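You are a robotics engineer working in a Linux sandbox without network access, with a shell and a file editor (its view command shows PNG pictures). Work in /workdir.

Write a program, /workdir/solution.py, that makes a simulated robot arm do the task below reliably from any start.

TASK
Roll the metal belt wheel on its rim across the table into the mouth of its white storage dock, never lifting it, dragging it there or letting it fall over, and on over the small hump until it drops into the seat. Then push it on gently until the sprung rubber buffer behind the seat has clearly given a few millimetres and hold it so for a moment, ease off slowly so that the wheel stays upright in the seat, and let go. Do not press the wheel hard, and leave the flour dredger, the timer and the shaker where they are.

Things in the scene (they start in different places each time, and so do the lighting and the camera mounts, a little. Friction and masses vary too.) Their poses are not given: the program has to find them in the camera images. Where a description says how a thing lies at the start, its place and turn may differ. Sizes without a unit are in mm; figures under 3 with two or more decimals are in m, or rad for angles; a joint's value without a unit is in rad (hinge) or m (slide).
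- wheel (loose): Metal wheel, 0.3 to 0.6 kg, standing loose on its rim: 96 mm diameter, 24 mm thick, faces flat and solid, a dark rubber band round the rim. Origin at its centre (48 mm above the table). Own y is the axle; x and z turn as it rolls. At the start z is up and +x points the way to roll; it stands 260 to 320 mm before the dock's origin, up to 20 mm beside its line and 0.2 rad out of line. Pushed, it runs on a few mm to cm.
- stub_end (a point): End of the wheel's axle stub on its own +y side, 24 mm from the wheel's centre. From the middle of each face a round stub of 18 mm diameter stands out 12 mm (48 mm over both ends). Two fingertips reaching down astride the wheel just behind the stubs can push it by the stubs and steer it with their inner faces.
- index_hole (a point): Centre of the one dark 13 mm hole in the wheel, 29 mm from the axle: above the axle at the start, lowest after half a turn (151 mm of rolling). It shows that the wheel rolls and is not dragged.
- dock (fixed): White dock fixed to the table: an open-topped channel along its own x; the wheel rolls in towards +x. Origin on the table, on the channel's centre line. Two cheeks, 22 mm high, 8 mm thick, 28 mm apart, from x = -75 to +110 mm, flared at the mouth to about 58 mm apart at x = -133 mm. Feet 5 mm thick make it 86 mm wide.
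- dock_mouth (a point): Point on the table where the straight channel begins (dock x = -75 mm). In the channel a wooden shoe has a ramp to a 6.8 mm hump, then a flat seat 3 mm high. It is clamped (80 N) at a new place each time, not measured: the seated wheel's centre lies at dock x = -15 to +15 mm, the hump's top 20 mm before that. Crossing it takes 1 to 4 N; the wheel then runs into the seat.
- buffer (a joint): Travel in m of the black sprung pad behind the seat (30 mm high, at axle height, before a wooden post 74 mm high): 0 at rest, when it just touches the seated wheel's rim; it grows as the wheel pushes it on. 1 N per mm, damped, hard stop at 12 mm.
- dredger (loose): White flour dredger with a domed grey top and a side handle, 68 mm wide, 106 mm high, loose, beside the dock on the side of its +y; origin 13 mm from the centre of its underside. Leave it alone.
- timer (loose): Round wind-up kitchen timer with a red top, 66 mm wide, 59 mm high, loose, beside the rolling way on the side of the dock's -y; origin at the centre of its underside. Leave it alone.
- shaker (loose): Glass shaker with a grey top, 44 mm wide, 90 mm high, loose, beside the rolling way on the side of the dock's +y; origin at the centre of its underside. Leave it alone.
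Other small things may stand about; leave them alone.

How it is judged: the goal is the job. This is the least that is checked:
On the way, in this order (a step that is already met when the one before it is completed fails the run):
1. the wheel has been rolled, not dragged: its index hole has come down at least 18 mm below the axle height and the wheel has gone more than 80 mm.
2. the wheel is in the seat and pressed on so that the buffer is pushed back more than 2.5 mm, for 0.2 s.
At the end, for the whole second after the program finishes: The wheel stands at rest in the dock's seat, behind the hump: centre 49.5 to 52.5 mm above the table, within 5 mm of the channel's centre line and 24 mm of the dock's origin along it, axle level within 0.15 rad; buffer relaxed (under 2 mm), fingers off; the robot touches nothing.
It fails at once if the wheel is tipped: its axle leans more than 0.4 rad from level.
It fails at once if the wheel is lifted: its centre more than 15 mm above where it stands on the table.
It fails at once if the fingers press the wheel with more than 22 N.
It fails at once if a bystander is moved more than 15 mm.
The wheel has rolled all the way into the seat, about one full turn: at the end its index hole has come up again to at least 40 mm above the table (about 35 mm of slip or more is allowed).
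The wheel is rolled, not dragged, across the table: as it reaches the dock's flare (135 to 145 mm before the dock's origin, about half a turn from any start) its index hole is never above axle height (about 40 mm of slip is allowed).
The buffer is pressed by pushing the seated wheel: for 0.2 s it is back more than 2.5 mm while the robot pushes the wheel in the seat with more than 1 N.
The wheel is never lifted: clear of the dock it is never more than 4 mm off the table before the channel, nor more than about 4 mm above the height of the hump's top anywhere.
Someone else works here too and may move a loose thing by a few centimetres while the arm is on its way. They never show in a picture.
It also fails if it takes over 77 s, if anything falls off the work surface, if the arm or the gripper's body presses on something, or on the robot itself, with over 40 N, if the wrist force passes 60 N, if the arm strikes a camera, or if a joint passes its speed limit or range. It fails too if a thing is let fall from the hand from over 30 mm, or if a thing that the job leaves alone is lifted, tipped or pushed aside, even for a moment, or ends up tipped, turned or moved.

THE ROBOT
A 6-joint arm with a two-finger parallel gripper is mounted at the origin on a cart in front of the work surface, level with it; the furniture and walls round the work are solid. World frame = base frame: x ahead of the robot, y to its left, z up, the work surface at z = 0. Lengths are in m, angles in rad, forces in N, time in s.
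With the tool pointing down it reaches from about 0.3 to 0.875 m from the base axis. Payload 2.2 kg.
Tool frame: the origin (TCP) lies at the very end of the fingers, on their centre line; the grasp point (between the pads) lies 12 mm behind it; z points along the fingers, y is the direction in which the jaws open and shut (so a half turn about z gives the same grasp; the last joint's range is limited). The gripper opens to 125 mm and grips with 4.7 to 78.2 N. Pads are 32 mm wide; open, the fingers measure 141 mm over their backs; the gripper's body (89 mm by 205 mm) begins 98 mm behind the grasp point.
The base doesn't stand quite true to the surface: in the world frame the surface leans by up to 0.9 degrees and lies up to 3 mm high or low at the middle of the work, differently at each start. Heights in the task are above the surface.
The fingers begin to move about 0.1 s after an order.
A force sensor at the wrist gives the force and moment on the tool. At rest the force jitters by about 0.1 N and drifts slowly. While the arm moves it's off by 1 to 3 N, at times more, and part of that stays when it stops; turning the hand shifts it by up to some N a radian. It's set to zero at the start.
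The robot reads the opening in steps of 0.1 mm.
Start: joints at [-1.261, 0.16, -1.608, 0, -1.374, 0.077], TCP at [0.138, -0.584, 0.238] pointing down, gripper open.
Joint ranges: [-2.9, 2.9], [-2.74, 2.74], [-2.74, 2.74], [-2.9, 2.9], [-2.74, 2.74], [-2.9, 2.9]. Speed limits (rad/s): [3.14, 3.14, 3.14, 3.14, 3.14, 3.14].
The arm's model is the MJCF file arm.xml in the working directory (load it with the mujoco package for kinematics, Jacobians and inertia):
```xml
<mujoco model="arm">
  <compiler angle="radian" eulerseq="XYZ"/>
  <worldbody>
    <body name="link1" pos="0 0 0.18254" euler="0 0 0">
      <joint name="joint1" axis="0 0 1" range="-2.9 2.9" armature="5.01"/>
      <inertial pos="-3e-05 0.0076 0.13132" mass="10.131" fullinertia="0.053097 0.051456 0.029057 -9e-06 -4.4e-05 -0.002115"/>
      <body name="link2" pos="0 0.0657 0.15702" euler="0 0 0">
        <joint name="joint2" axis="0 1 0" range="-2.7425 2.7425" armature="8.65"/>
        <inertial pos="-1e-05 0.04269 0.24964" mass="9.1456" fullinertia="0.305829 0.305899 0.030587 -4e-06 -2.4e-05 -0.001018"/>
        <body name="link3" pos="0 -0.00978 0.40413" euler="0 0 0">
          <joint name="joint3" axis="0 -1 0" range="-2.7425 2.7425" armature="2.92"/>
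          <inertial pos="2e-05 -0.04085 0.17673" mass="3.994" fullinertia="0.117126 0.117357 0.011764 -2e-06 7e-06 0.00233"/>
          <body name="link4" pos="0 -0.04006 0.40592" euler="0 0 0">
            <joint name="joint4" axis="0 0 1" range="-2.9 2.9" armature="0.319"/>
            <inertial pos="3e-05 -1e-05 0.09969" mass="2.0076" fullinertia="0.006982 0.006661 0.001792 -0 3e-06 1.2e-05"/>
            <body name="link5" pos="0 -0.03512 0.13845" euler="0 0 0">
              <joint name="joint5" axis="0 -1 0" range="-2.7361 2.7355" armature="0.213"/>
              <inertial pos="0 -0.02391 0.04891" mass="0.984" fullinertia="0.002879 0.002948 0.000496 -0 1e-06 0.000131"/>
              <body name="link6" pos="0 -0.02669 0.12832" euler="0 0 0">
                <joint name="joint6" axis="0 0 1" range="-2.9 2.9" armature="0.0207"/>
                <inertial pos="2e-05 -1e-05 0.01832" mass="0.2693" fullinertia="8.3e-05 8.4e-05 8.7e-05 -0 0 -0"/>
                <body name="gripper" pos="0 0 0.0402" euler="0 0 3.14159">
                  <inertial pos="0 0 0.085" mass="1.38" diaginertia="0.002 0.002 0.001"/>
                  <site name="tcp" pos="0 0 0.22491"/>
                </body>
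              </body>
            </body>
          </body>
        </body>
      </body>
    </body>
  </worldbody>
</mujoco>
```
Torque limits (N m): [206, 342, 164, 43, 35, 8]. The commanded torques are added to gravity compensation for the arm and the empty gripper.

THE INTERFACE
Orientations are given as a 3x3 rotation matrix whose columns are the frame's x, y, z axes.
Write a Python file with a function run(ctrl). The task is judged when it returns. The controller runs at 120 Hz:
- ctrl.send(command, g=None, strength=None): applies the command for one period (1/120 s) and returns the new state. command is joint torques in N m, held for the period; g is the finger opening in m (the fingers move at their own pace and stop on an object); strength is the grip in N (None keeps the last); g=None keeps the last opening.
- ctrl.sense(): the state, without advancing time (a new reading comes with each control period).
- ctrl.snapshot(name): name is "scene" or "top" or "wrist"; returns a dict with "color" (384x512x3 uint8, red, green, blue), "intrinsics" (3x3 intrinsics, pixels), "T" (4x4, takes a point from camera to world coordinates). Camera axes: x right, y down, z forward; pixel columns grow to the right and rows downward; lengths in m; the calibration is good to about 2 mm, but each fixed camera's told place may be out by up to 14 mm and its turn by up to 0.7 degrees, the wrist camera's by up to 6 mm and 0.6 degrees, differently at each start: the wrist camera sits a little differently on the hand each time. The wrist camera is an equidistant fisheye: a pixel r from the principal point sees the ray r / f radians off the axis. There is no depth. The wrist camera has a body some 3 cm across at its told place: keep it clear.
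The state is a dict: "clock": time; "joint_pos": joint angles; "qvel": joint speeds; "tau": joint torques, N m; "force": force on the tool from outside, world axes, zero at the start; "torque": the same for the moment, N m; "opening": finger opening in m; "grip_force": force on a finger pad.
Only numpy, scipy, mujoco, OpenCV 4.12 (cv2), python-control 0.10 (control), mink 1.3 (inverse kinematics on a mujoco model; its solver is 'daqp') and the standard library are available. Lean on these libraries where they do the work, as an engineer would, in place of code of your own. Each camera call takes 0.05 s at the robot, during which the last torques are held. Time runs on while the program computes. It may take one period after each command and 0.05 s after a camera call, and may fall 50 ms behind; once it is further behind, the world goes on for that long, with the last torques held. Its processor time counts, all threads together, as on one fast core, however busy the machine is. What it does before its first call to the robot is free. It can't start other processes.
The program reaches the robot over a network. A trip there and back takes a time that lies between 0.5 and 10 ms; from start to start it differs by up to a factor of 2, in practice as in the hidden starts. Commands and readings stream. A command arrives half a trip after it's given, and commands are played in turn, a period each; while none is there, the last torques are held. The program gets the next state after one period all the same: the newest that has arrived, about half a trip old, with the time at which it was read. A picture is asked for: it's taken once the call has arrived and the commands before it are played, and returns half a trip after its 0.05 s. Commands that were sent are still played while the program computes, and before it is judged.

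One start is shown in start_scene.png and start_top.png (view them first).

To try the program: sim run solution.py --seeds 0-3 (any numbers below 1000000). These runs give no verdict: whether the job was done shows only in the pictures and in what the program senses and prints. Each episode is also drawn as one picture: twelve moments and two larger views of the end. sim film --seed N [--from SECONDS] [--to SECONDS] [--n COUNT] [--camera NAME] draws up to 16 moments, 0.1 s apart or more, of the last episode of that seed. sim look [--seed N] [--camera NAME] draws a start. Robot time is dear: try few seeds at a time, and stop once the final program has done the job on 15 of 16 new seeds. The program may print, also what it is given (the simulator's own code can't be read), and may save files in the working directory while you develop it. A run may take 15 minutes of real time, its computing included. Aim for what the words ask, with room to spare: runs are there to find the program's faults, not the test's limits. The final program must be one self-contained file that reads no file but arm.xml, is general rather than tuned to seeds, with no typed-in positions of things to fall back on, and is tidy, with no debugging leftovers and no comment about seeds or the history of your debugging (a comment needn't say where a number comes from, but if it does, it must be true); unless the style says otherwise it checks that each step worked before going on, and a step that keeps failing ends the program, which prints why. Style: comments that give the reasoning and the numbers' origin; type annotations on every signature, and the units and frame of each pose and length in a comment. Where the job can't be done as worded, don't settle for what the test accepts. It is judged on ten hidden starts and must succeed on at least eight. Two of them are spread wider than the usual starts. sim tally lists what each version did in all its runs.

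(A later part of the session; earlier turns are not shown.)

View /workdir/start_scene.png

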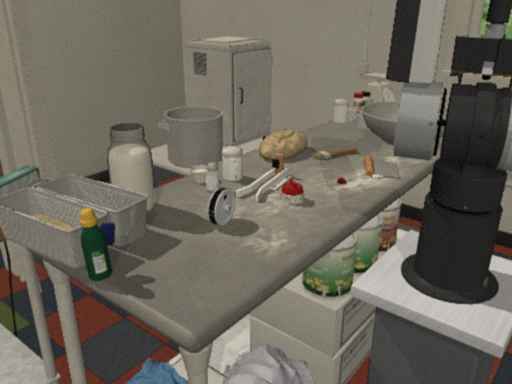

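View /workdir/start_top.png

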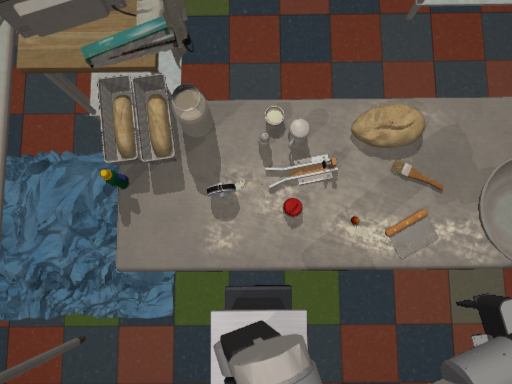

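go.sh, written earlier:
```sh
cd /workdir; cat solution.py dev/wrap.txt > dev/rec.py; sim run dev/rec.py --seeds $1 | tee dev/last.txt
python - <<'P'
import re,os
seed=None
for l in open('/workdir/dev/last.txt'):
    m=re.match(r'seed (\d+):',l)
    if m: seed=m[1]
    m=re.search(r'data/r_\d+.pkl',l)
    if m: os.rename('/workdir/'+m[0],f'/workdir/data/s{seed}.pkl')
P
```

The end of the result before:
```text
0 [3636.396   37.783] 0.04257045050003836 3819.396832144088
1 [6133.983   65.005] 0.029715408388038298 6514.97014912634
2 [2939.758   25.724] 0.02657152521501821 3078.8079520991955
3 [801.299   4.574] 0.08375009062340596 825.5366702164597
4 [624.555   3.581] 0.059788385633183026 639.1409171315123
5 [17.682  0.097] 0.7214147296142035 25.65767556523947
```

```bash
cd /workdir; cat > dev/tune.py <<'E'
import pickle,numpy as np,mujoco,itertools
from scipy.linalg import expm
np.set_printoptions(precision=2,suppress=True,linewidth=150)
m=mujoco.MjModel.from_xml_path('arm.xml'); B=np.diag(m.dof_armature.copy()); d=mujoco.MjData(m)
K0=np.diag([3636,6100,2930,790,625,150.]);D0=np.diag([38,65,26,4.6,3.6,.3]);h=1/120
L=pickle.load(open('data/s0.pkl','rb'))[0]
def Mof(q):
    d.qpos[:]=q;mujoco.mj_forward(m,d);M=np.zeros((6,6))
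    for i in range(6): r=np.zeros(6);mujoco.mj_mulM(m,d,r,np.eye(6)[i]);M[i]=r
    return M
Ms=[Mof(L[1500,7:13]),Mof(np.array([0,.1,-2.1,0,-.94,1.5]))]
I=np.eye(6);Z=0*I
def an(M,w,kd,kl,ki,delay,ks=1):
    K=K0*ks;D=D0
    Ml=np.linalg.inv(M-B);Bi=np.linalg.inv(B)
    A=np.block([[Z,Z,I,Z],[Z,Z,Z,I],[-Ml@K,Ml@K,-Ml@D,Ml@D],[Bi@K,-Bi@K,Bi@D,-Bi@D]]);G=np.vstack([Z,Z,Z,Bi])
    E=expm(np.block([[A,G],[np.zeros((6,30))]])*h);Ad,Gd=E[:24,:24],E[:24,24:]
    # x, qprev, integ, u1
    W=M@np.diag(w**2);C=np.hstack([-W*(1+ki*h)-M*kl/h,Z,Z,-M@np.diag(kd*np.ones(6)),M*kl/h,-W,Z])
    F=np.zeros((42,42));F[:24,:24]=Ad;F[24:30,:6]=I;F[30:36,30:36]=I;F[30:36,:6]=ki*h*I;F[36:]=C
    F[:24]+=(1-delay)*Gd@C;F[:24,36:]+=delay*Gd
    z=np.linalg.eigvals(F);z=z[abs(z)>.05];s=np.log(z.astype(complex))/h;s=s[s.imag>5];i=np.argmax(s.real);j=np.argmin(-s.real/abs(s))
    return s[i].real,s[i].imag,(-s.real/abs(s))[j],s[j].imag
print('old',[np.array(an(M,np.array([25,25,25,28,28,32.]),1.5*np.array([25,25,25,28,28,32.]),0,5,dl)) for M in Ms for dl in (0,1)])
for w in (12,14,16,18,20):
    R=[]
    for kd in (15,20,25,30,35,40,50):
        for kl in (-20,-15,-10,-5,0,5,10):
            r=np.array([an(M,np.array([1,1,1,1.3,1.3,1.6])*w,kd,kl,3,dl) for M in Ms for dl in (0,1)]);R.append((r[:,0].max(),r[:,2].min(),kd,kl))
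    R.sort();print(w,np.array(R[:3]).tolist(),'\n   kl=0',[r for r in R if r[3]==0][0])
E
python dev/tune.py
```

```text
old [array([-0.46, 27.72,  0.02, 27.72]), array([ 0.84, 26.85, -0.03, 26.85]), array([-1.75, 29.51,  0.06, 29.51]), array([-0.05, 28.43,  0.  , 28.43])]
12 [[-11.535288268180995, 0.30968372261154564, 20.0, 5.0], [-10.161077369586506, 0.3460578639980438, 25.0, 0.0], [-9.705176572200052, 0.31627802704680097, 25.0, 5.0]] 
   kl=0 (np.float64(-10.161077369586506), np.float64(0.3460578639980438), 25, 0)
14 [[-10.076576645787823, 0.3103977014537115, 20.0, 5.0], [-8.558204351279823, 0.22334297729257804, 20.0, 10.0], [-8.388614950125545, 0.20110992069440878, 15.0, 10.0]] 
   kl=0 (np.float64(-8.14461526149149), np.float64(0.33279479200162476), 25, 0)
16 [[-7.669549389839831, 0.19281236411891112, 15.0, 10.0], [-7.303758519734816, 0.2717141397787995, 20.0, 5.0], [-7.032534462290234, 0.21188346432395194, 20.0, 10.0]] 
   kl=0 (np.float64(-5.786626467343553), np.float64(0.22876893932297596), 30, 0)
18 [[-5.4159913976758585, 0.17522157978616892, 15.0, 10.0], [-5.065348174587574, 0.16323633553391623, 20.0, 10.0], [-4.955240816972634, 0.15949163051480192, 25.0, 10.0]] 
   kl=0 (np.float64(-4.420422425468367), np.float64(0.08240626095621496), 50, 0)
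20 [[-3.969670434642742, 0.08871873709326539, 50.0, 10.0], [-3.793354462521883, 0.12279037696207243, 40.0, 10.0], [-3.7489566177963027, 0.0859166620721258, 50.0, 5.0]] 
   kl=0 (np.float64(-3.4274730395151876), np.float64(0.08325530944669461), 50, 0)
```

```bash
cd /workdir; cat > dev/tune2.py <<'E'
exec(open('dev/tune.py').read().split("print('old'")[0])
from scipy.optimize import minimize
def plant(M,ks):
    K=K0*ks;D=D0;Ml=np.linalg.inv(M-B);Bi=np.linalg.inv(B)
    A=np.block([[Z,Z,I,Z],[Z,Z,Z,I],[-Ml@K,Ml@K,-Ml@D,Ml@D],[Bi@K,-Bi@K,Bi@D,-Bi@D]]);G=np.vstack([Z,Z,Z,Bi])
    E=expm(np.block([[A,G],[np.zeros((6,30))]])*h);return E[:24,:24],E[:24,24:]
Ms.append(Mof(np.array([0,.7,-1.1,0,-1.34,1.5])))
PL=[plant(M,k) for M in Ms for k in (.85,1.15)]
def an2(kp,kd,al,ki):
    out=[]
    for Ad,Gd in PL:
      for delay in (0,1):
        # feedback angle = q + z, z = high-passed spring deflection
        W=np.diag(kp);on=0 if al is None else 1;a=np.exp(-(al or 50)*h)
        C=np.hstack([-W+on*W,-on*W,Z,-np.diag(kd),on*W,-W,Z])
        F=np.zeros((42,42));F[:24,:24]=Ad;F[24:30,:6]=-(1-a)*I;F[24:30,6:12]=(1-a)*I;F[24:30,24:30]=a*I;F[30:36,30:36]=I;F[30:36,:6]=ki*h*I;F[36:]=C
        F[:24]+=(1-delay)*Gd@C;F[:24,36:]+=delay*Gd
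        z=np.linalg.eigvals(F);z=z[abs(z)>.05];s=np.log(z.astype(complex))/h;s=s[s.imag>3];i=np.argmin(-s.real/abs(s));out.append(((-s.real/abs(s))[i],s[i].imag,s.real.max()))
    return np.array(min(out))
print(np.diag(Ms[0]))
for kp,kd in [([2000,3000,1100,200,160,25],[220,360,140,14,10,1.0]),([2500,4000,1500,300,250,30],[250,400,150,16,11,1.0]),([1500,2400,900,200,160,25],[200,330,130,14,10,1.0]),([4000,6000,2200,350,250,30],[230,380,140,15,10,1.0])]:
    for al in (None,3,6,12): print(kp,al,an2(np.array(kp),np.array(kd),al,3))
E
python dev/tune2.py
```

```text
[ 7.76 12.32  4.81  0.41  0.31  0.02]
[2000, 3000, 1100, 200, 160, 25] None [ 0.25 20.12 -4.57]
[2000, 3000, 1100, 200, 160, 25] 3 [  0.28 128.01  -4.87]
[2000, 3000, 1100, 200, 160, 25] 6 [  0.28 128.06 -12.1 ]
[2000, 3000, 1100, 200, 160, 25] 12 [  0.28 128.19 -10.54]
[2500, 4000, 1500, 300, 250, 30] None [ 0.16 21.34 -3.45]
[2500, 4000, 1500, 300, 250, 30] 3 [  0.26 128.56 -11.59]
[2500, 4000, 1500, 300, 250, 30] 6 [  0.26 128.64 -10.76]
[2500, 4000, 1500, 300, 250, 30] 12 [ 0.25 16.83 -4.13]
[1500, 2400, 900, 200, 160, 25] None [  0.31 132.03  -4.04]
[1500, 2400, 900, 200, 160, 25] 3 [  0.28 127.93  -4.14]
[1500, 2400, 900, 200, 160, 25] 6 [  0.28 127.98  -4.09]
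[1500, 2400, 900, 200, 160, 25] 12 [  0.28 128.11  -4.03]
[4000, 6000, 2200, 350, 250, 30] None [-0.01 22.46  0.33]
[4000, 6000, 2200, 350, 250, 30] 3 [ 0.16 17.47 -2.87]
[4000, 6000, 2200, 350, 250, 30] 6 [ 0.12 17.51 -2.07]
[4000, 6000, 2200, 350, 250, 30] 12 [ 0.05 17.98 -0.97]
```

```bash
cd /workdir; python - <<'E'
s=open('solution.py').read()
def rep(a,b):
    global s
    assert s.count(a)==1,(s.count(a),a); s=s.replace(a,b)
def between(a,b,new):
    global s
    i=s.index(a); j=s.index(b,i); s=s[:i]+new+s[j:]
rep("from scipy.optimize import least_squares","from scipy.optimize import approx_fprime")
rep('''    ratio = np.log(profile[:, 6:-2] + 10) - np.log(profile[:, 2:-6] + 10)
''','''    # Light lines thinner than 2.5 pixels, like the marks on the band, are not edges.
    level = np.log(cv2.morphologyEx(profile, cv2.MORPH_OPEN, np.ones((1, 5))) + 10)
    ratio = level[:, 6:-2] - level[:, 2:-6]
''')
between("def fit_edges(","def calibrate(",'''def fit_edges(matches: Sequence[Matches], poses_for: Callable[[Array], Sequence[Array]],
              start: Array, expected: Array, spread: Array) -> tuple[Array, Array]:
    """Fit the unknowns that poses_for turns into one camera_from_thing for each Matches.

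    expected and spread are what is known of the unknowns beforehand. Returns them and,
    for each Matches, the share of its points that then lie within a pixel of an edge.
    The misses are linearised once, which is near enough and fits between two commands.
    """
    def misses(unknowns: Array) -> Array:
        return np.concatenate([m.misses(p) for m, p in zip(matches, poses_for(unknowns))])

    at_start, slopes = misses(start), approx_fprime(start, misses, 1e-6).reshape(-1, len(start))
    change = np.zeros_like(start)
    # Edges are good to about half a pixel. Ever tighter Cauchy weights shed the false ones.
    for tolerance in (16, 8, 4, 2, 1, 0.5, 0.5, 0.5):
        weighted = slopes.T / (1 + ((at_start + slopes @ change) / tolerance) ** 2) / 0.5 ** 2
        change = np.linalg.solve(weighted @ slopes + np.diag(spread ** -2),
                                 (expected - start) / spread ** 2 - weighted @ at_start)
    return start + change, np.array([np.sum(np.abs(m.misses(p)) < 1) / m.sought
                                     for m, p in zip(matches, poses_for(start + change))])


''')
rep('''def find_seat(''','''def band_phase(picture: Picture, world_from_dock: Array, wheel: Array) -> float:
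    """How far (rad, modulo MARK_PITCH) the band's light marks have spun from the top."""
    angles, y = grid((0.2 - MARK_PITCH / 2, 0.2 + MARK_PITCH / 2), (-0.1, 0.1), 0.01)
    band = WHEEL_RADIUS * np.dstack([np.sin(angles), y, np.cos(angles)])
    light = picture.colours_at(transform(world_from_dock @ wheel_pose(wheel), band)).mean((0, 2))
    marks = np.clip(light - np.median(light) - 0.2 * np.ptp(light), 0, None)
    cycles = 2 * np.pi / MARK_PITCH
    return float(np.angle(marks @ np.exp(1j * cycles * angles[0])) / cycles)


def find_seat(''')
rep('''wheel's centre

# Choices''','''wheel's centre
MARK_PITCH = np.pi / 2  # rad between the pairs of light marks on the band

# Choices''')
between("    BANDWIDTH =","    def __init__(self, ctrl",'''    # Test moves also showed springy joints (about 3600, 6100, 2900, 800 and 600 N m/rad
    # for the first five), with the angle read at the link and the speed at the motor.
    # On a model of that, these gains damp every mode by 0.25 of critical or more.
    STIFFNESS = np.array([2500.0, 4000.0, 1500.0, 300.0, 250.0, 30.0])  # N m/rad
    DAMPING = np.array([250.0, 400.0, 150.0, 16.0, 11.0, 1.0])  # N m s/rad
    INTEGRAL_RATE = 3.0  # 1/s
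    TWIST_FADE = 5.0  # 1/s: faster than this the motor is controlled, slower the link

''')
rep('''        self.integral = np.zeros(6)  # rad
''','''        self.integral = np.zeros(6)  # rad
        self.twist = np.zeros(6)  # recent change in motor angle less link angle, rad
''')
rep('''        self.place = np.zeros(4)
''','''        self.place = np.zeros(4)
        self.slant = np.zeros(3)  # rotation vector from the place's tool pose, tool axes, rad
''')
between("    def set_frame(","    def glide(",'''    def tool_at(self, place: Array) -> mink.SE3:
        """World pose of the tool at a place."""
        return mink.SE3.from_matrix(self.world_from_frame @ pose(*place[:3], yaw=place[3])
                                    @ pose(x=-STUB_REACH) @ TOOL_DOWN)

    def set_frame(self, world_from_frame: Array) -> None:
        """Give places in this frame from now on. The next move squares the hand up to it."""
        self.world_from_frame = world_from_frame
        tool = self.reference.get_transform_frame_to_world("tcp", "site")
        self.place = self.place_of(tool.as_matrix())
        self.slant = tool.rminus(self.tool_at(self.place))

    def step(self, place: Array, elapsed: float = PERIOD) -> None:
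        """One control period towards a place, elapsed (s) after the one before."""
        self.place, before = place, self.state
        self.task.set_target(self.tool_at(place).rplus(self.slant))
        speed = mink.solve_ik(self.reference, [self.task], elapsed, "daqp", damping=1e-9,
                              limits=self.limits)
        error = self.reference.q + speed * (elapsed - PERIOD) - before["joint_pos"]
        self.integral = np.clip(self.integral + self.INTEGRAL_RATE * PERIOD * error, -0.03, 0.03)
        self.data.qpos[:], self.data.qvel[:] = before["joint_pos"], speed
        self.data.qacc[:] = (speed - self.reference_speed) / elapsed
        mujoco.mj_inverse(self.model, self.data)
        self.reference.integrate_inplace(speed, elapsed)
        self.reference_speed = speed
        torque = (self.data.qfrc_inverse + self.VISCOUS_FRICTION * speed
                  + self.DRY_FRICTION * np.tanh(speed / 0.001)
                  + self.STIFFNESS * (error + self.integral - self.twist)
                  + self.DAMPING * (speed - before["qvel"]))
        self.state = now = self.ctrl.send(torque, g=self.opening, strength=5.0)
        interval = now["clock"] - before["clock"]
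        if interval < 2.5 * PERIOD:  # the motor's speed is not known across a longer gap
            self.twist += ((now["qvel"] + before["qvel"]) / 2 * interval
                           - (now["joint_pos"] - before["joint_pos"]))
        self.twist *= 1 - self.TWIST_FADE * PERIOD
        self.force += 0.2 * (now["force"] - self.force)
        load = np.linalg.norm(self.force - self.force_zero)
        if load > self.force_limit:
            raise StepFailed(f"the hand met {load:.0f} N")

    def move(self, goal: Sequence[float], speed: float = 0.2) -> None:
        """Minimum-jerk move to a place, at a mean speed (m/s) and 0.9 rad/s at most."""
        start, slant = self.place, self.slant
        span = goal - start
        duration = max(0.7, np.linalg.norm(span[:3]) / speed, abs(span[3]) / 0.9)
        self.state, self.velocity = self.ctrl.sense(), np.zeros(4)
        for u in np.linspace(0, 1, round(duration / PERIOD) + 1)[1:]:
            progress = u ** 3 * (10 - 15 * u + 6 * u * u)
            self.slant = (1 - progress) * slant
            self.step(start + progress * span)
        self.glide(np.zeros(4), 0.3)

''')
rep("self.slant = np.zeros(3)  # rotation vector from the place's tool pose, tool axes, rad","self.slant = np.zeros(6)  # the tool's offset from its place: a tool-frame twist, m, rad")
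rep("self.velocity += 0.12 *","self.velocity += 0.08 *")
rep("PRESS_TRAVEL = 0.0055  # m, twice what is asked for and under half way to the stop\nFORCE_LIMIT = 14.0  # N, well over the job's 4 to 7 N and well under the 22 N allowed",
"PRESS_TRAVEL = 0.0042  # m; the hand then stops within another 1 mm\nPRESS_FORCE = 11.0  # N at most; friction about doubles the spring's 1 N per mm\nFORCE_LIMIT = 18.0  # N in any direction, short of the 22 N allowed")
rep("BUFFER_STIFFNESS = 1000.0  # N/m\n","")
rep('''came to rest in the seat, m
''','''came to rest in the seat, m
        self.phase = 0.0  # of the band's marks when last seen, rad
        self.travel, self.slip = 0.0, 0.0  # m pushed so far, and how much of it not rolled
''')
rep('''        self.wheel = fit_wheel(picture, dock, guess, (12, 5, 2))
''','''        self.wheel = fit_wheel(picture, dock, guess, (12, 5, 2))
        self.phase = band_phase(picture, dock, self.wheel)
''')
rep('''        self.wheel = fit_wheel(picture, arm.world_from_frame, guess, (14, 3))
        if abs''','''        wheel = fit_wheel(picture, arm.world_from_frame, guess, (14, 5, 2))
        phase = band_phase(picture, arm.world_from_frame, wheel)
        advance = (wheel[:2] - self.wheel[:2]) @ heading(wheel[4])
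        lag = advance / WHEEL_RADIUS - (phase - self.phase)
        self.slip += WHEEL_RADIUS * ((lag + MARK_PITCH / 2) % MARK_PITCH - MARK_PITCH / 2)
        self.wheel, self.phase, self.travel = wheel, phase, self.travel + advance
        if abs''')
rep("def track_wheel(self, moving: bool = False) -> Array:","def track_wheel(self, moving: bool = False, least_x: float = -np.inf) -> Array:")
rep('''        guess[2] = self.standing_height(guess[0])
        wheel = fit''','''        guess[0] = max(guess[0], least_x)
        guess[2] = self.standing_height(guess[0])
        wheel = fit''')
rep('''        hand_yaw = yaw + turn + np.clip(turn, -play, play)
        if x > MOUTH_X - WHEEL_RADIUS:  # the channel leaves the wheel about 0.05 rad
            hand_yaw = np.clip(hand_yaw, -0.05, 0.05)
''','''        hand_yaw = yaw + turn + np.clip(turn, -play, play)
        if x > MOUTH_X - WHEEL_RADIUS / 2:  # the channel leaves the wheel about 0.05 rad
            hand_yaw = np.clip(np.arctan2(-y, 0.050), -0.04, 0.04)
''')
between("        drive, cycle =","    def withdraw(",'''        drive, cycle = 0.2, 0.25  # s: driving between pictures, and with the picture
        hand, lost = arm.place, 0
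        while arm.place[0] < self.seat - HUMP_TO_SEAT - 0.006:
            speed = np.interp(arm.place[0] - self.seat, [-SHOE_TO_SEAT - 0.02, -SHOE_TO_SEAT],
                              [ROLL_SPEED, HUMP_SPEED])
            if (self.wheel[:2] - hand[:2]) @ heading(hand[3]) > 0.002:
                speed = HUMP_SPEED  # meet the stubs gently, or the wheel runs off
            arm.glide(np.zeros(4) if lost else self.steering(hand, speed, cycle), drive)
            try:
                hand, lost = self.track_wheel(moving=True), 0
            except StepFailed:
                lost += 1
                if lost == TRIES:
                    raise
        # From the hump's top the wheel runs on by itself; the hand stops short of it.
        span = np.array([self.seat - 0.008, 0, PUSH_HEIGHT, 0]) - arm.place
        arm.glide(span / span[0] * HUMP_SPEED, span[0] / HUMP_SPEED)
        arm.glide(np.zeros(4), 0.8)
        self.track_wheel(least_x=self.seat)
        self.rest_x = self.wheel[0]
        if abs(self.rest_x - self.seat) > 0.005:
            raise StepFailed(f"the wheel is {(self.seat - self.rest_x) * 1e3:.0f} mm from the seat")
        print(f"seated at {(self.wheel[:3] * 1e3).round(1)} mm after {self.travel * 1e3:.0f} mm, "
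              f"with {self.slip * 1e3:.0f} mm of slip")

    def press(self) -> None:
        """Push the seated wheel against the buffer, hold it, and ease off."""
        arm = self.arm
        arm.move([self.rest_x - 0.003, self.wheel[1], PUSH_HEIGHT, self.wheel[4] / 2], 0.01)
        arm.force_zero = arm.resting_force(0.3)
        forward = np.array([PRESS_SPEED, 0, 0, 0])
        # The arm gives a little under load, so the wheel's own travel is watched.
        while (self.wheel[0] < self.rest_x + PRESS_TRAVEL and arm.push_of(arm.force) < PRESS_FORCE
               and arm.place[0] < self.rest_x + 2 * PRESS_TRAVEL):
            arm.glide(forward, 0.12)
            self.track_wheel(moving=True)
        arm.glide(np.zeros(4), 0.2)
        push = arm.push_of(arm.resting_force(1.0))
        self.track_wheel(moving=True)
        travel = self.wheel[0] - self.rest_x
        arm.glide(-forward, (arm.place[0] - self.rest_x + 0.003) / PRESS_SPEED)
        arm.glide(np.zeros(4), 0.3)
        self.track_wheel()
        print(f"pressed {travel * 1e3:.1f} mm with {push:.1f} N")
        if travel < 0.0035 or push < 3.0:
            raise StepFailed("the buffer did not clearly give")

''')
open('solution.py','w').write(s)
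E
python dev/vis0.py | tail -3; python -c "
import mink,inspect; print(inspect.signature(mink.solve_ik))"; bash dev/go.sh 1-3; python dev/plot.py 1 2 3
```

View /workdir/l.png

```text
  [-0.2651  0.0061  0.0537 -0.0077  0.0163] [1.]
  [-0.2651  0.0061  0.0537 -0.0077  0.0163] [1.]
[-0.2622  0.0086  0.048   0.      0.02  ] [-0.2651  0.0061  0.0537 -0.0077  0.0163] 0.07230234146118164 0.01979660987854004
(configuration: mink.configuration.Configuration, tasks: Sequence[mink.tasks.task.BaseTask], dt: float, solver: str, damping: float = 1e-12, safety_break: bool = False, limits: Optional[Sequence[mink.limits.limit.Limit]] = None, constraints: Optional[Sequence[mink.tasks.task.Task]] = None, **kwargs) -> numpy.ndarray
seed 1: ran (47.78 s, 0.14 s of it while the program computed)
  peaks (forces smoothed over 0.04 s; joint_speed as a share of its limit): {'wrist_N': 2.46, 'joint_speed': 0.62}
  printed:
    dock at [ 0.5461 -0.19   -0.0074] m, yaw -1.389 rad; seat at -4.7 mm
    astride the wheel at [-294.5   14.2] mm, 0.020 rad out of line
    seated at [-4.8  0.5 56.3] mm after 291 mm, with -2 mm of slip
    pressed 9.5 mm with -0.3 N
    pressing the buffer, try 1: the buffer did not clearly give
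    pressed 9.5 mm with 0.2 N
    pressing the buffer, try 2: the buffer did not clearly give
    pressing the buffer, try 3: the wheel does not fit the picture (54% of its outline)
    stopped: pressing the buffer failed 3 times
    data/r_2180061.pkl
seed 2: ran (41.03 s, 0.17 s of it while the program computed)
  peaks (forces smoothed over 0.04 s; joint_speed as a share of its limit): {'wrist_N': 3.22, 'joint_speed': 0.63}
  printed:
    dock at [ 0.5113 -0.1677 -0.0084] m, yaw -1.735 rad; seat at 4.3 mm
    astride the wheel at [-276.   -12.4] mm, -0.088 rad out of line
    seated at [ 4.2  0.3 54.8] mm after 281 mm, with -2 mm of slip
    pressing the buffer, try 1: the wheel does not fit the picture (53% of its outline)
    pressing the buffer, try 2: the wheel does not fit the picture (54% of its outline)
    pressing the buffer, try 3: the wheel does not fit the picture (51% of its outline)
    stopped: pressing the buffer failed 3 times
    data/r_2180527.pkl
seed 3: ran (44.93 s, 0.13 s of it while the program computed)
  peaks (forces smoothed over 0.04 s; joint_speed as a share of its limit): {'wrist_N': 3.57, 'joint_speed': 0.64}
  printed:
    dock at [ 0.4613 -0.1277 -0.0085] m, yaw -1.536 rad; seat at -10.7 mm
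    astride the wheel at [-294.6   -0.4] mm, 0.094 rad out of line
    seated at [-11.5  -0.2  54.7] mm after 283 mm, with 2 mm of slip
    pressed 9.7 mm with -0.1 N
    pressing the buffer, try 1: the buffer did not clearly give
    pressed 9.8 mm with 0.0 N
    pressing the buffer, try 2: the buffer did not clearly give
    pressed 9.9 mm with -0.0 N
    pressing the buffer, try 3: the buffer did not clearly give
    stopped: pressing the buffer failed 3 times
    data/r_2179610.pkl
seed 1 drawn, picture: /workdir/pics/film_6_1.png
seed 2 drawn, picture: /workdir/pics/film_6_2.png
seed 3 drawn, picture: /workdir/pics/film_6_3.png
3 run
1 cpu 0.035675615000000604 gaps [0.25   0.25   1.0667]
2 cpu 0.05504803500000044 gaps [0.25    0.25    0.97831]
3 cpu 0.03598834599999989 gaps [0.25    0.25    1.06421]
```

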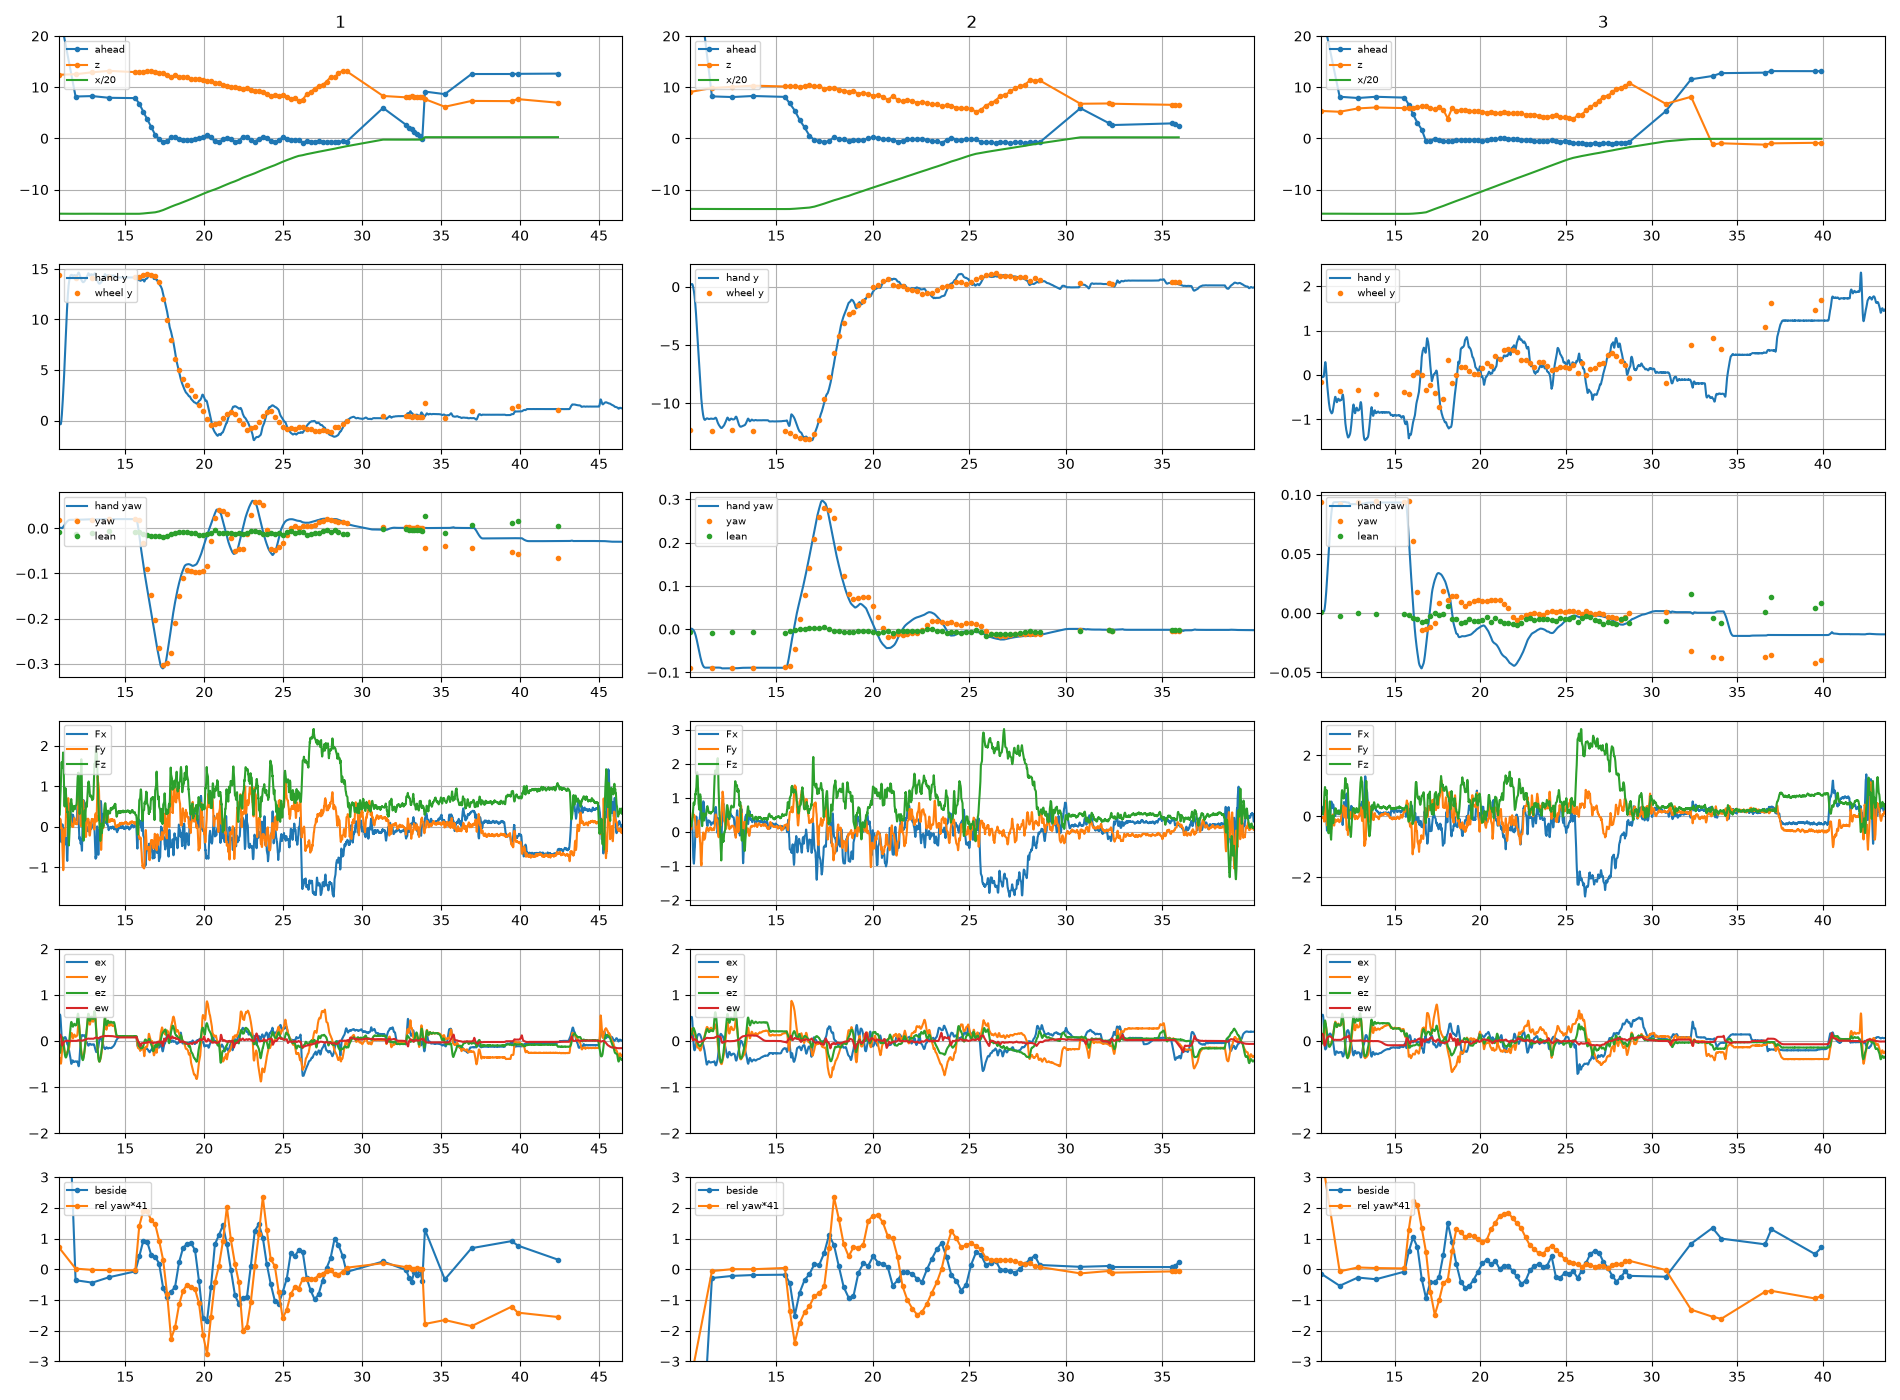

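```bash
cd /workdir; cat > dev/ba.py <<'E'
import sys; sys.path.insert(0,'.')
import pickle,numpy as np,solution as S
from scipy.optimize import least_squares
np.set_printoptions(precision=2,suppress=True,linewidth=170)
inv=np.linalg.inv
mk=lambda p:S.Picture(*[p[k] for k in ['color','intrinsics','fisheye','world_from_camera','world_from_tool','opening']])
names=['f_in','f_rear','f_front','f_z','flare_in','flare_out','ch_in','ch_out','foot','foot0','foot1','end','band','radius','flare_in_k','flare_out_k']
def basis(kind,o):
    B=np.zeros((len(o),3,len(names)));p,a,b=o[:,0],o[:,1],o[:,2]
    def put(n,k,v): B[k,:,names.index(n)]=v[k]
    if kind=='f':
        put('f_in',abs(b[:,1])>.9,b);put('f_rear',b[:,0]<-.9,b);put('f_front',b[:,0]>.9,b);put('f_z',abs(p[:,2])<1e-6,b*0+[0,0,1])
    if kind=='d':
        fl=p[:,0]<-.075;out=b[:,1]*p[:,1]<0;lo=p[:,2]<.01;en=abs(b[:,0])>.9
        put('flare_in',fl&~out,b);put('flare_out',fl&out,b);u=((-.075-p[:,0])/.058-.5)[:,None];put('flare_in_k',fl&~out,b*u);put('flare_out_k',fl&out,b*u)
        put('ch_in',~fl&~lo&~en&~out,b);put('ch_out',~fl&~lo&~en&out,b);put('foot',lo&~en,b);put('foot0',lo&en&(p[:,0]<0),b);put('foot1',lo&en&(p[:,0]>0),b);put('end',~lo&en,b)
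    if kind=='w':
        put('band',abs(b[:,1])>.9,b);put('radius',np.ones(len(o),bool),p*[1,0,1]/.048)
    return B*1e-3
def rows(kind,pic,T,o,reach,c):
    m=S.match_edges(pic,T,o,reach,c);idx=[np.argmin(np.abs(o[:,0]-q).sum(1)) for q in m.points];return m,basis(kind,o[idx])
HH=np.zeros((len(names),)*2);gg=np.zeros(len(names));per=[]
for s in sys.argv[1:]:
    L,P,D=pickle.load(open(f'data/s{s}.pkl','rb'));mc=P[-1]['mc'];D=P[5]['frame'];V=[]
    for p in P[2:5]:
        pic=mk(p);pic.world_from_camera=pic.world_from_camera@mc;C=inv(pic.world_from_camera)
        V.append(('f',C,pic.world_from_tool,*rows('f',pic,C@pic.world_from_tool,S.finger_outline(pic.opening),2,.5)))
        o=S.dock_outline(inv(C@D)[:3,3]);o=o[~pic.hidden(S.transform(C@D,o[:,0]))];V.append(('d',C,None,*rows('d',pic,C@D,o,2,.06)))
    W=[p for p in P if 'wheel' in p];W=W[:5]+[p for p in W[8:] if p['wheel'][0]<-.085][::5];w0=[]
    for i,p in enumerate(W):
        pic=mk(p);C=inv(pic.world_from_camera);T=C@p['frame']@S.wheel_pose(p['wheel']);o=S.wheel_outline(inv(T)[:3,3]);o=o[~pic.hidden(S.transform(T,o[:,0]))]
        V.append(('w',C,max(0,i-4),*rows('w',pic,T,o,2,.35)))
        if i>=4:w0+=list(p['wheel'][[0,1,4]])
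    n=len(names)
    def res(x):
        g=x[:n];U=inv(S.pose(*x[n:n+6]));Dn=D@S.pose(*x[n+6:n+12]);out=[]
        for k,C,a,m,B in V:
            if k=='w':w=x[n+13+3*a:][:3];T=Dn@S.pose(w[0],w[1],.048,yaw=w[2])
            else:T=a if k=='f' else Dn
            uv=m.picture.project(S.transform(U@C@T,m.points+B@g));c=m.picture.intrinsics[:2,2]
            out.append(np.sum((c+(uv-c)*(1+x[n+12])-m.pixels)*m.normals,1))
        return np.r_[np.concatenate(out),g*.1,x[n+12]*30]
    x0=np.r_[np.zeros(n+13),w0];r=least_squares(res,x0,x_scale='jac',loss='soft_l1',f_scale=.25)
    print(s,dict(zip(names,r.x[:n].round(2).tolist())),'\n  mount',r.x[n:n+6]*1e3,'dock',r.x[n+6:n+12]*1e3,'f',r.x[n+12].round(4),'rms',np.median(abs(r.fun)).round(3),'z',(D@S.pose(*r.x[n+6:n+12]))[2]*1e3, 'mc',mc[:3,3]*1e3)
    per.append(r.x[:n])
print(dict(zip(names,np.mean(per,0).round(2).tolist())))
E
python dev/ba.py 0 1 2 3
```

```text
0 {'f_in': -0.15, 'f_rear': -0.92, 'f_front': -0.26, 'f_z': -0.28, 'flare_in': 0.52, 'flare_out': 0.87, 'ch_in': 0.42, 'ch_out': 0.5, 'foot': 0.4, 'foot0': 0.41, 'foot1': 0.28, 'end': 0.77, 'band': -0.05, 'radius': 0.02, 'flare_in_k': -0.36, 'flare_out_k': 0.22} 
  mount [-0.26 -1.21 -1.   -4.27  1.16 -0.89] dock [-0.07 -0.03  3.95 -5.15 20.44  2.31] f -0.0 rms 0.093 z [-10.99  -2.84 999.94  -0.25] mc [-3.64 -2.45  3.6 ]
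1 {'f_in': 0.03, 'f_rear': -0.87, 'f_front': -0.33, 'f_z': -0.09, 'flare_in': 0.84, 'flare_out': 0.93, 'ch_in': 0.58, 'ch_out': 1.02, 'foot': 0.68, 'foot0': 0.92, 'foot1': 0.4, 'end': 0.69, 'band': -0.01, 'radius': 0.2, 'flare_in_k': -0.32, 'flare_out_k': -0.18} 
  mount [ 0.19 -1.22 -0.02 -3.46 -0.52  1.81] dock [-0.74 -0.22  5.43 -9.64 25.56 -1.82] f -0.0007 rms 0.086 z [ -1.11 -12.53 999.92  -1.99] mc [ 2.68 -1.57  2.72]
2 {'f_in': -0.05, 'f_rear': -0.73, 'f_front': -0.43, 'f_z': -0.34, 'flare_in': 0.8, 'flare_out': 0.81, 'ch_in': 0.53, 'ch_out': 0.97, 'foot': 0.67, 'foot0': 0.91, 'foot1': 0.2, 'end': 0.63, 'band': -0.06, 'radius': 0.02, 'flare_in_k': -0.47, 'flare_out_k': 0.38} 
  mount [-0.39 -1.1  -0.74 -3.56  1.56 -1.06] dock [-0.6   0.02  5.21 -6.17 21.62  1.4 ] f 0.0001 rms 0.091 z [-10.34  -1.8  999.94  -3.19] mc [-1.48 -3.41  0.93]
3 {'f_in': -0.02, 'f_rear': -1.04, 'f_front': -0.19, 'f_z': -0.14, 'flare_in': 0.47, 'flare_out': 0.45, 'ch_in': 0.26, 'ch_out': 0.49, 'foot': 0.34, 'foot0': 0.87, 'foot1': 0.13, 'end': 0.37, 'band': -0.04, 'radius': 0.1, 'flare_in_k': -0.26, 'flare_out_k': 0.12} 
  mount [-0.07 -2.09  0.77 -6.56  0.34  0.03] dock [-0.48  0.    3.22 -2.15  8.74  0.76] f -0.0047 rms 0.091 z [ -2.94  11.58 999.93  -5.3 ] mc [-2.03  1.05  5.09]
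{'f_in': -0.05, 'f_rear': -0.89, 'f_front': -0.3, 'f_z': -0.21, 'flare_in': 0.66, 'flare_out': 0.77, 'ch_in': 0.45, 'ch_out': 0.75, 'foot': 0.52, 'foot0': 0.78, 'foot1': 0.25, 'end': 0.62, 'band': -0.04, 'radius': 0.08, 'flare_in_k': -0.35, 'flare_out_k': 0.14}
```

```bash
cd /workdir; cat > dev/kin.py <<'E'
import numpy as np,itertools
rng=np.random.default_rng(0);N=300
def sim(v,Lmin,pc,gb,gy,ff,sm=.08,plot=False):
    rng=np.random.default_rng(0)
    x=rng.uniform(-320,-245,N);y=rng.uniform(-40,40,N);w=rng.uniform(-.3,.3,N);hy=y.copy();hw=w.copy();vy=0*y;vw=0*y;bias=rng.normal(0,.3,N);fr=rng.uniform(0,.8,N);e=0*y;es=0*y
    c=rng.uniform(.7,1.25,N);dt=1/120;log=[]
    for k in range(int(260/v/.25)):
        my=y+rng.normal(0,.08,N)+bias;mw=w+rng.normal(0,.002,N);b=my-(hy+e)
        L=np.clip(.35*(-133-x),Lmin,55);turn=np.clip(np.arctan2(-my,L)-mw,-.1,.1);tw=mw+turn+np.clip(pc*turn,-.03,.03)
        cy=v*np.sin(mw+turn*ff)+gb*b/.25;cw=gy*(tw-hw)/.25;vx=v*np.cos(mw)*(k>3)
        if k<=3: cy=gb*b/.25
        for i in range(30):
            if i>=6: vy+=sm*(cy-vy);vw+=sm*(cw-vw)
            hy+=vy*dt;hw+=vw*dt
            tgt=-fr*np.tanh((vy+1.5*np.sin(k*.1))/.5);es+=3*dt*e;e+=.1*(tgt-es-e)
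            x+=vx*dt;y+=vx*np.tan(w)*dt;off=y-(hy+e)
            w=np.clip(w,hw+(off-c)/41,hw+(off+c)/41)
        log.append(np.c_[x,y+bias,w,off])
    G=np.array(log);k=(G[...,0]>-120)&(G[...,0]<-90)
    return [np.percentile(abs(G[...,i][k]),97).round(3) for i in (1,2)]+[np.percentile(abs(G[...,3]).max(0),95).round(2)]
print('now',sim(25,30,1,.6,.6,.33))
for v in (25,18):
  R=[(sim(v,*p),p) for p in itertools.product((30,40),(0,.5,1),(.4,.6,.8),(.4,.6,.8),(0,.33,.6))]
  R.sort(key=lambda r:r[0][0]+40*r[0][1]+r[0][2]*.5)
  for r in R[:6]:print(v,np.array(r[0]),r[1])
E
python dev/kin.py; python - <<'E'
import sys; sys.path.insert(0,'.')
import pickle,numpy as np
for s in '0123':
    L,P,D=pickle.load(open(f'data/s{s}.pkl','rb'));p=P[9];K=p['intrinsics'];T=np.linalg.inv(p['world_from_tool'])@p['world_from_camera']
    p=P[4];col=p['color'][230:320,215:225].mean((1,2));r=230+np.argmin(np.diff(col))+.5
    a=np.array([220-K[0,2],r-K[1,2]])/K[0,0];n=np.linalg.norm(a);d=T[:3,:3]@np.r_[a/n*np.sin(n),np.cos(n)];print(r,T[:3,3]+d*(-.113-T[2,3])/d[2])
E
```

```text
now [np.float64(0.7), np.float64(0.067), np.float64(2.68)]
25 [0.706 0.022 2.66 ] (30, 0.5, 0.4, 0.8, 0.6)
25 [0.422 0.032 2.68 ] (30, 1, 0.4, 0.8, 0.6)
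25 [0.868 0.026 2.34 ] (40, 0.5, 0.4, 0.6, 0.33)
25 [0.668 0.027 2.68 ] (40, 1, 0.4, 0.8, 0.6)
25 [1.    0.025 2.3  ] (40, 0.5, 0.4, 0.6, 0.6)
25 [0.915 0.023 2.66 ] (40, 0.5, 0.4, 0.8, 0.6)
18 [0.486 0.019 1.89 ] (30, 1, 0.4, 0.6, 0.6)
18 [0.682 0.015 1.86 ] (30, 0.5, 0.4, 0.6, 0.6)
18 [0.65  0.014 2.05 ] (30, 0.5, 0.4, 0.8, 0.6)
18 [0.426 0.02  2.05 ] (30, 1, 0.4, 0.8, 0.6)
18 [0.664 0.017 1.88 ] (30, 0.5, 0.4, 0.6, 0.33)
18 [0.598 0.017 2.11 ] (30, 0.5, 0.4, 0.8, 0.33)
289.5 [ 0.0158778   0.01161832 -0.113     ]
285.5 [ 0.0160081   0.01761781 -0.113     ]
287.5 [ 0.01613154  0.01283591 -0.113     ]
280.5 [ 0.01621206  0.0135265  -0.113     ]
```

```bash
cd /workdir; python - <<'E'
s=open('solution.py').read()
def rep(a,b):
    global s
    assert s.count(a)==1,(s.count(a),a); s=s.replace(a,b)
def between(a,b,new):
    global s
    i=s.index(a); j=s.index(b,i); s=s[:i]+new+s[j:]
rep('''BAND_HALF_WIDTH = 0.009''','''DOCK_ROUNDING = 0.0006  # the dock's rounded edges show this far inside its stated sizes
PAD_SEEN_HALF_WIDTH = 0.0154  # likewise for the pads
BAND_HALF_WIDTH = 0.009''')
rep("x, y = PAD_HALF_WIDTH, side * opening / 2","x, y = PAD_SEEN_HALF_WIDTH, side * opening / 2")
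rep('''    outline = np.concatenate(edges)
    return outline[np.sum''','''    outline = np.concatenate(edges)
    outline[:, 0] += DOCK_ROUNDING * outline[:, 2]
    return outline[np.sum''')
between("def wheel_outline(","    facing =",'''def wheel_outline(eye: Array, with_front: bool) -> Array:
    """Wheel-frame edges of the dark band, for a camera at eye (wheel frame, m).

    These are its two sides, and where it curves out of sight at the back and the front.
    """
''')
rep('''        edges.append(straight_edge(WHEEL_RADIUS * out - across, WHEEL_RADIUS * out + across,
                                   out, 0.0015))
''','''        if side < 0 or with_front:
            edges.append(straight_edge(WHEEL_RADIUS * out - across, WHEEL_RADIUS * out + across,
                                       out, 0.0015))
''')
rep('''    wheel, shares = guess, np.zeros(1)
''','''    # Near the seat the band's front cannot be told from the buffer, which is black too.
    outline_for = partial(wheel_outline, with_front=guess[0] < -SEAT_SPREAD - HUMP_TO_SEAT)
    wheel, shares = guess, np.zeros(1)
''')
rep("wheel_pose(wheel), wheel_outline,\n","wheel_pose(wheel), outline_for,\n")
rep("from dataclasses import dataclass\n","from dataclasses import dataclass, replace\nfrom functools import partial\n")
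rep("[0.017, 0.110, -0.113]","[0.0165, 0.110, -0.113]")
between("    last = pictures[-1]\n","    rough_dock = search_dock(corr","    corrected = pictures[-1].corrected(pose(*unknowns[:6]))\n")
rep('''    def project(self''','''    def corrected(self, told_from_true: Array) -> "Picture":
        """The same picture, with the camera moved by a pose given in its told frame."""
        return replace(self, world_from_camera=self.world_from_camera @ told_from_true)

    def project(self''')
between("        pictures[-1].world_from_camera = ","        print(f\"dock at","        self.seat = find_seat(pictures[-1].corrected(arm.mount_correction), dock)\n")
rep("PUSH_HEIGHT = 0.035  # m, midway between the cheeks' tops and the axle","PUSH_HEIGHT = 0.037  # m, 15 mm over the cheeks and 11 mm under the axle")
rep("ROLL_SPEED, HUMP_SPEED, PRESS_SPEED = 0.025,","ROLL_SPEED, HUMP_SPEED, PRESS_SPEED = 0.020,")
rep("STAND_OFF = 0.008","RELEASE_OPENING = 0.038  # m, clear of the wheel but no wider than it need be\nSTAND_OFF = 0.008")
rep("TRIES = 3","SLIP_LIMIT = 0.020  # m, beyond which the wheel counts as dragged\nTRIES = 3")
rep('''        lag = advance / WHEEL_RADIUS - (phase - self.phase)
        self.slip += WHEEL_RADIUS * ((lag + MARK_PITCH / 2) % MARK_PITCH - MARK_PITCH / 2)
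''','''        lag = (self.slip + advance) / WHEEL_RADIUS - (phase - self.phase)
        self.slip = WHEEL_RADIUS * ((lag + MARK_PITCH / 2) % MARK_PITCH - MARK_PITCH / 2)
''')
rep('''rad")
        return hand
''','''rad")
        if abs(self.slip) > SLIP_LIMIT:
            raise StepFailed(f"the wheel is being dragged ({self.slip * 1e3:.0f} mm of slip)")
        return hand
''')
rep('''    def behind_stubs(''','''    def level_frame(self) -> None:
        """Tip the dock frame so that the table passes under the wheel just seen.

        The wheel is a longer lever for the table's slope than the dock alone.
        """
        x, _, z = self.wheel[:3]
        if x < FLARE_X:
            self.arm.set_frame(self.arm.world_from_frame @ pose(pitch=(WHEEL_RADIUS - z) / x))
            self.wheel[2] = WHEEL_RADIUS

    def behind_stubs(''')
rep('''        self.look_for_wheel()
        arm.opening = STRADDLE_OPENING
''','''        self.look_for_wheel()
        self.level_frame()
        arm.opening = STRADDLE_OPENING
''')
rep('''        ahead = np.clip(0.35 * (FLARE_X - x), 0.030, 0.050)
        turn = np.clip(np.arctan2(-y, ahead) - yaw, -0.10, 0.10)''','''        ahead = np.clip(0.35 * (FLARE_X - x), 0.030, 0.055)
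        turn = np.clip(np.clip(np.arctan2(-y, ahead), -0.5, 0.5) - yaw, -0.1, 0.1)''')
rep("np.clip(turn, -play, play)","np.clip(0.75 * turn, -play, play)")
rep('''        return np.r_[speed * heading(yaw + turn / 3) + 0.6 * beside / cycle * left,
                     0.0, 0.6 * (hand_yaw - hand[3]) / cycle]''','''        # Only part of each error is taken out in a cycle, as the hand answers a little
        # late. The shares were chosen on a kinematic model of the wheel in the fingers.
        return np.r_[speed * heading(yaw + 0.6 * turn) + 0.4 * beside / cycle * left,
                     0.0, 0.7 * (hand_yaw - hand[3]) / cycle]''')
rep('''        span = np.array([self.seat - 0.008, 0, PUSH_HEIGHT, 0]) - arm.place
        arm.glide(span / span[0] * HUMP_SPEED, span[0] / HUMP_SPEED)
''','''        span = np.array([self.seat - STAND_OFF, 0, PUSH_HEIGHT + SEAT_HEIGHT, 0]) - arm.place
        duration = max(span[0] / HUMP_SPEED, 1.0)
        arm.glide(span / duration, duration)
''')
rep("self.wheel[1], PUSH_HEIGHT, self.wheel[4] / 2], 0.01)","self.wheel[1], arm.place[2], self.wheel[4]], 0.01)")
rep('''        arm.glide(-forward, (arm.place[0] - self.rest_x + 0.003) / PRESS_SPEED)
        arm.glide(np.zeros(4), 0.3)
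        self.track_wheel()
        print(f"pressed {travel * 1e3:.1f} mm with {push:.1f} N")
        if travel < 0.0035 or push < 3.0:
            raise StepFailed("the buffer did not clearly give")
''','''        print(f"pressed {travel * 1e3:.1f} mm with {push:.1f} N")
        if travel < 0.0035 or push < 3.0:
            raise StepFailed("the buffer did not clearly give")

    def ease_off(self) -> None:
        """Back off slowly, so that the buffer brings the wheel back without flinging it."""
        arm = self.arm
        arm.force_limit = np.inf  # this is the way to less force
        arm.glide(np.array([-PRESS_SPEED, 0, 0, 0]),
                  (arm.place[0] - self.rest_x + 0.003) / PRESS_SPEED)
        arm.glide(np.zeros(4), 0.3)
        arm.force_limit = FORCE_LIMIT
        self.wheel[0] = self.rest_x
''')
rep("Push the seated wheel against the buffer, hold it, and ease off.","Push the seated wheel against the buffer and hold it there for a second.")
rep("[job.press], lambda: None)","[job.press, job.ease_off], job.ease_off)")
rep("            arm.opening = STRADDLE_OPENING\n            arm.glide","            arm.opening = max(arm.opening, RELEASE_OPENING)\n            arm.glide")
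rep('''        self.wheel[0] = self.rest_x
        picture =''','''        picture =''')
open('solution.py','w').write(s)
E
cat > dev/off.py <<'E'
import sys; sys.path.insert(0,'.')
import pickle,numpy as np,solution as S
np.set_printoptions(precision=1,suppress=True,linewidth=170)
mk=lambda p:S.Picture(*[p[k] for k in ['color','intrinsics','fisheye','world_from_camera','world_from_tool','opening']])
osp=S.search_plane; sc=[]
def sp(*a):
    r=osp(*a); sc.append(round(r[1],2)); return r
S.search_plane=sp
of=S.fit_edges; sh=[]
def fe(*a):
    r=of(*a); sh.append(r[1]); return r
S.fit_edges=fe
for s in sys.argv[1:]:
    L,P,D=pickle.load(open(f'data/s{s}.pkl','rb'));sc.clear()
    rough=P[2]['frame'];mc,D=S.calibrate([mk(p) for p in P[2:5]],rough);cs=sh[-1].min()
    seat=S.find_seat(mk(P[4]).corrected(mc),D)
    fix=lambda p:mk(p).corrected(np.linalg.inv(p['mc'])@mc)
    g=S.search_wheel(fix(P[5]),D,np.array([-.29,0]));w=S.fit_wheel(fix(P[5]),D,g,(12,5,2))
    try: gt=S.search_wheel(mk(P[1]),rough,np.array([-.29,0]))
    except S.StepFailed: gt=g*0
    D=D@S.pose(pitch=(.048-w[2])/w[0]);out=[];ph=None;slip=[];shs=[]
    W=[p for p in P if 'wheel' in p]
    for p in W[4:]:
        gs=p['guess'].copy()
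        if gs[0]>-.035 and len(out) and out[-1][0]>seat-.004: gs[0]=out[-1][0]
        try: v=S.fit_wheel(fix(p),D,gs,(14,5,2))
        except S.StepFailed as e: print(e); continue
        shs.append(sh[-1][0]);f=S.band_phase(fix(p),D,v)
        if out: slip.append((((slip[-1] if slip else 0)+np.hypot(*(v-out[-1])[:2])*np.sign((v-out[-1])[0]))/.048-(f-ph)+np.pi/4)%(np.pi/2)*.048-np.pi/4*.048)
        out.append(v);ph=f
    o=np.array(out)*1e3
    print(s,'scores',sc,'share %.2f wheel share %.2f'%(cs,min(shs)),'seat %.1f'%(seat*1e3),'hover',w*1e3,'moved',(w-gt)[[0,1,4]]*1e3,'z',o[o[:,0]<-80,2][::8],'seated',o[o[:,0]>seat*1e3-4][0],'slip',np.array([min(slip),max(slip)])*1e3)
E
python dev/off.py 0 1 2 3
```

```text
0 scores [0.7, 0.89, 0.77] share 0.74 wheel share 0.90 seat 12.3 hover [-264.6    4.5   49.9   -4.1   17.2] moved [  3.1 -13.1  37.2] z [48.1 48.3 48.6 48.1 48. ] seated [10.2 -0.4 50.6 -5.7 -1.6] slip [-1.7  1.5]
1 scores [0.8, 0.77, 0.78] share 0.93 wheel share 0.94 seat -3.7 hover [-294.1   13.5   53.1   -6.4   19.6] moved [-7.8 -4.6 -0.4] z [48.  48.1 48.9 48.7 49.3] seated [-5.4  0.2 52.4 -0.7  2.8] slip [-3.7  5.9]
2 scores [0.63, 0.91, 0.77] share 0.91 wheel share 0.95 seat 5.3 hover [-275.3  -12.2   52.1   -3.7  -89.8] moved [-4.   1.8 10.2] z [48.6 48.6 49.  48.4 48.4] seated [ 3.9  0.  51.3 -2.  -2.7] slip [-2.1  1.5]
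3 scores [0.69, 0.76, 0.83] share 0.86 wheel share 0.90 seat -9.7 hover [-294.     0.3   47.4   -2.7   92.8] moved [-16.   -0.9  -7.2] z [48.1 48.5 48.1 48.1 48.1] seated [-11.3   0.1  50.5  -6.4   0.7] slip [ 0.4 10.3]
```

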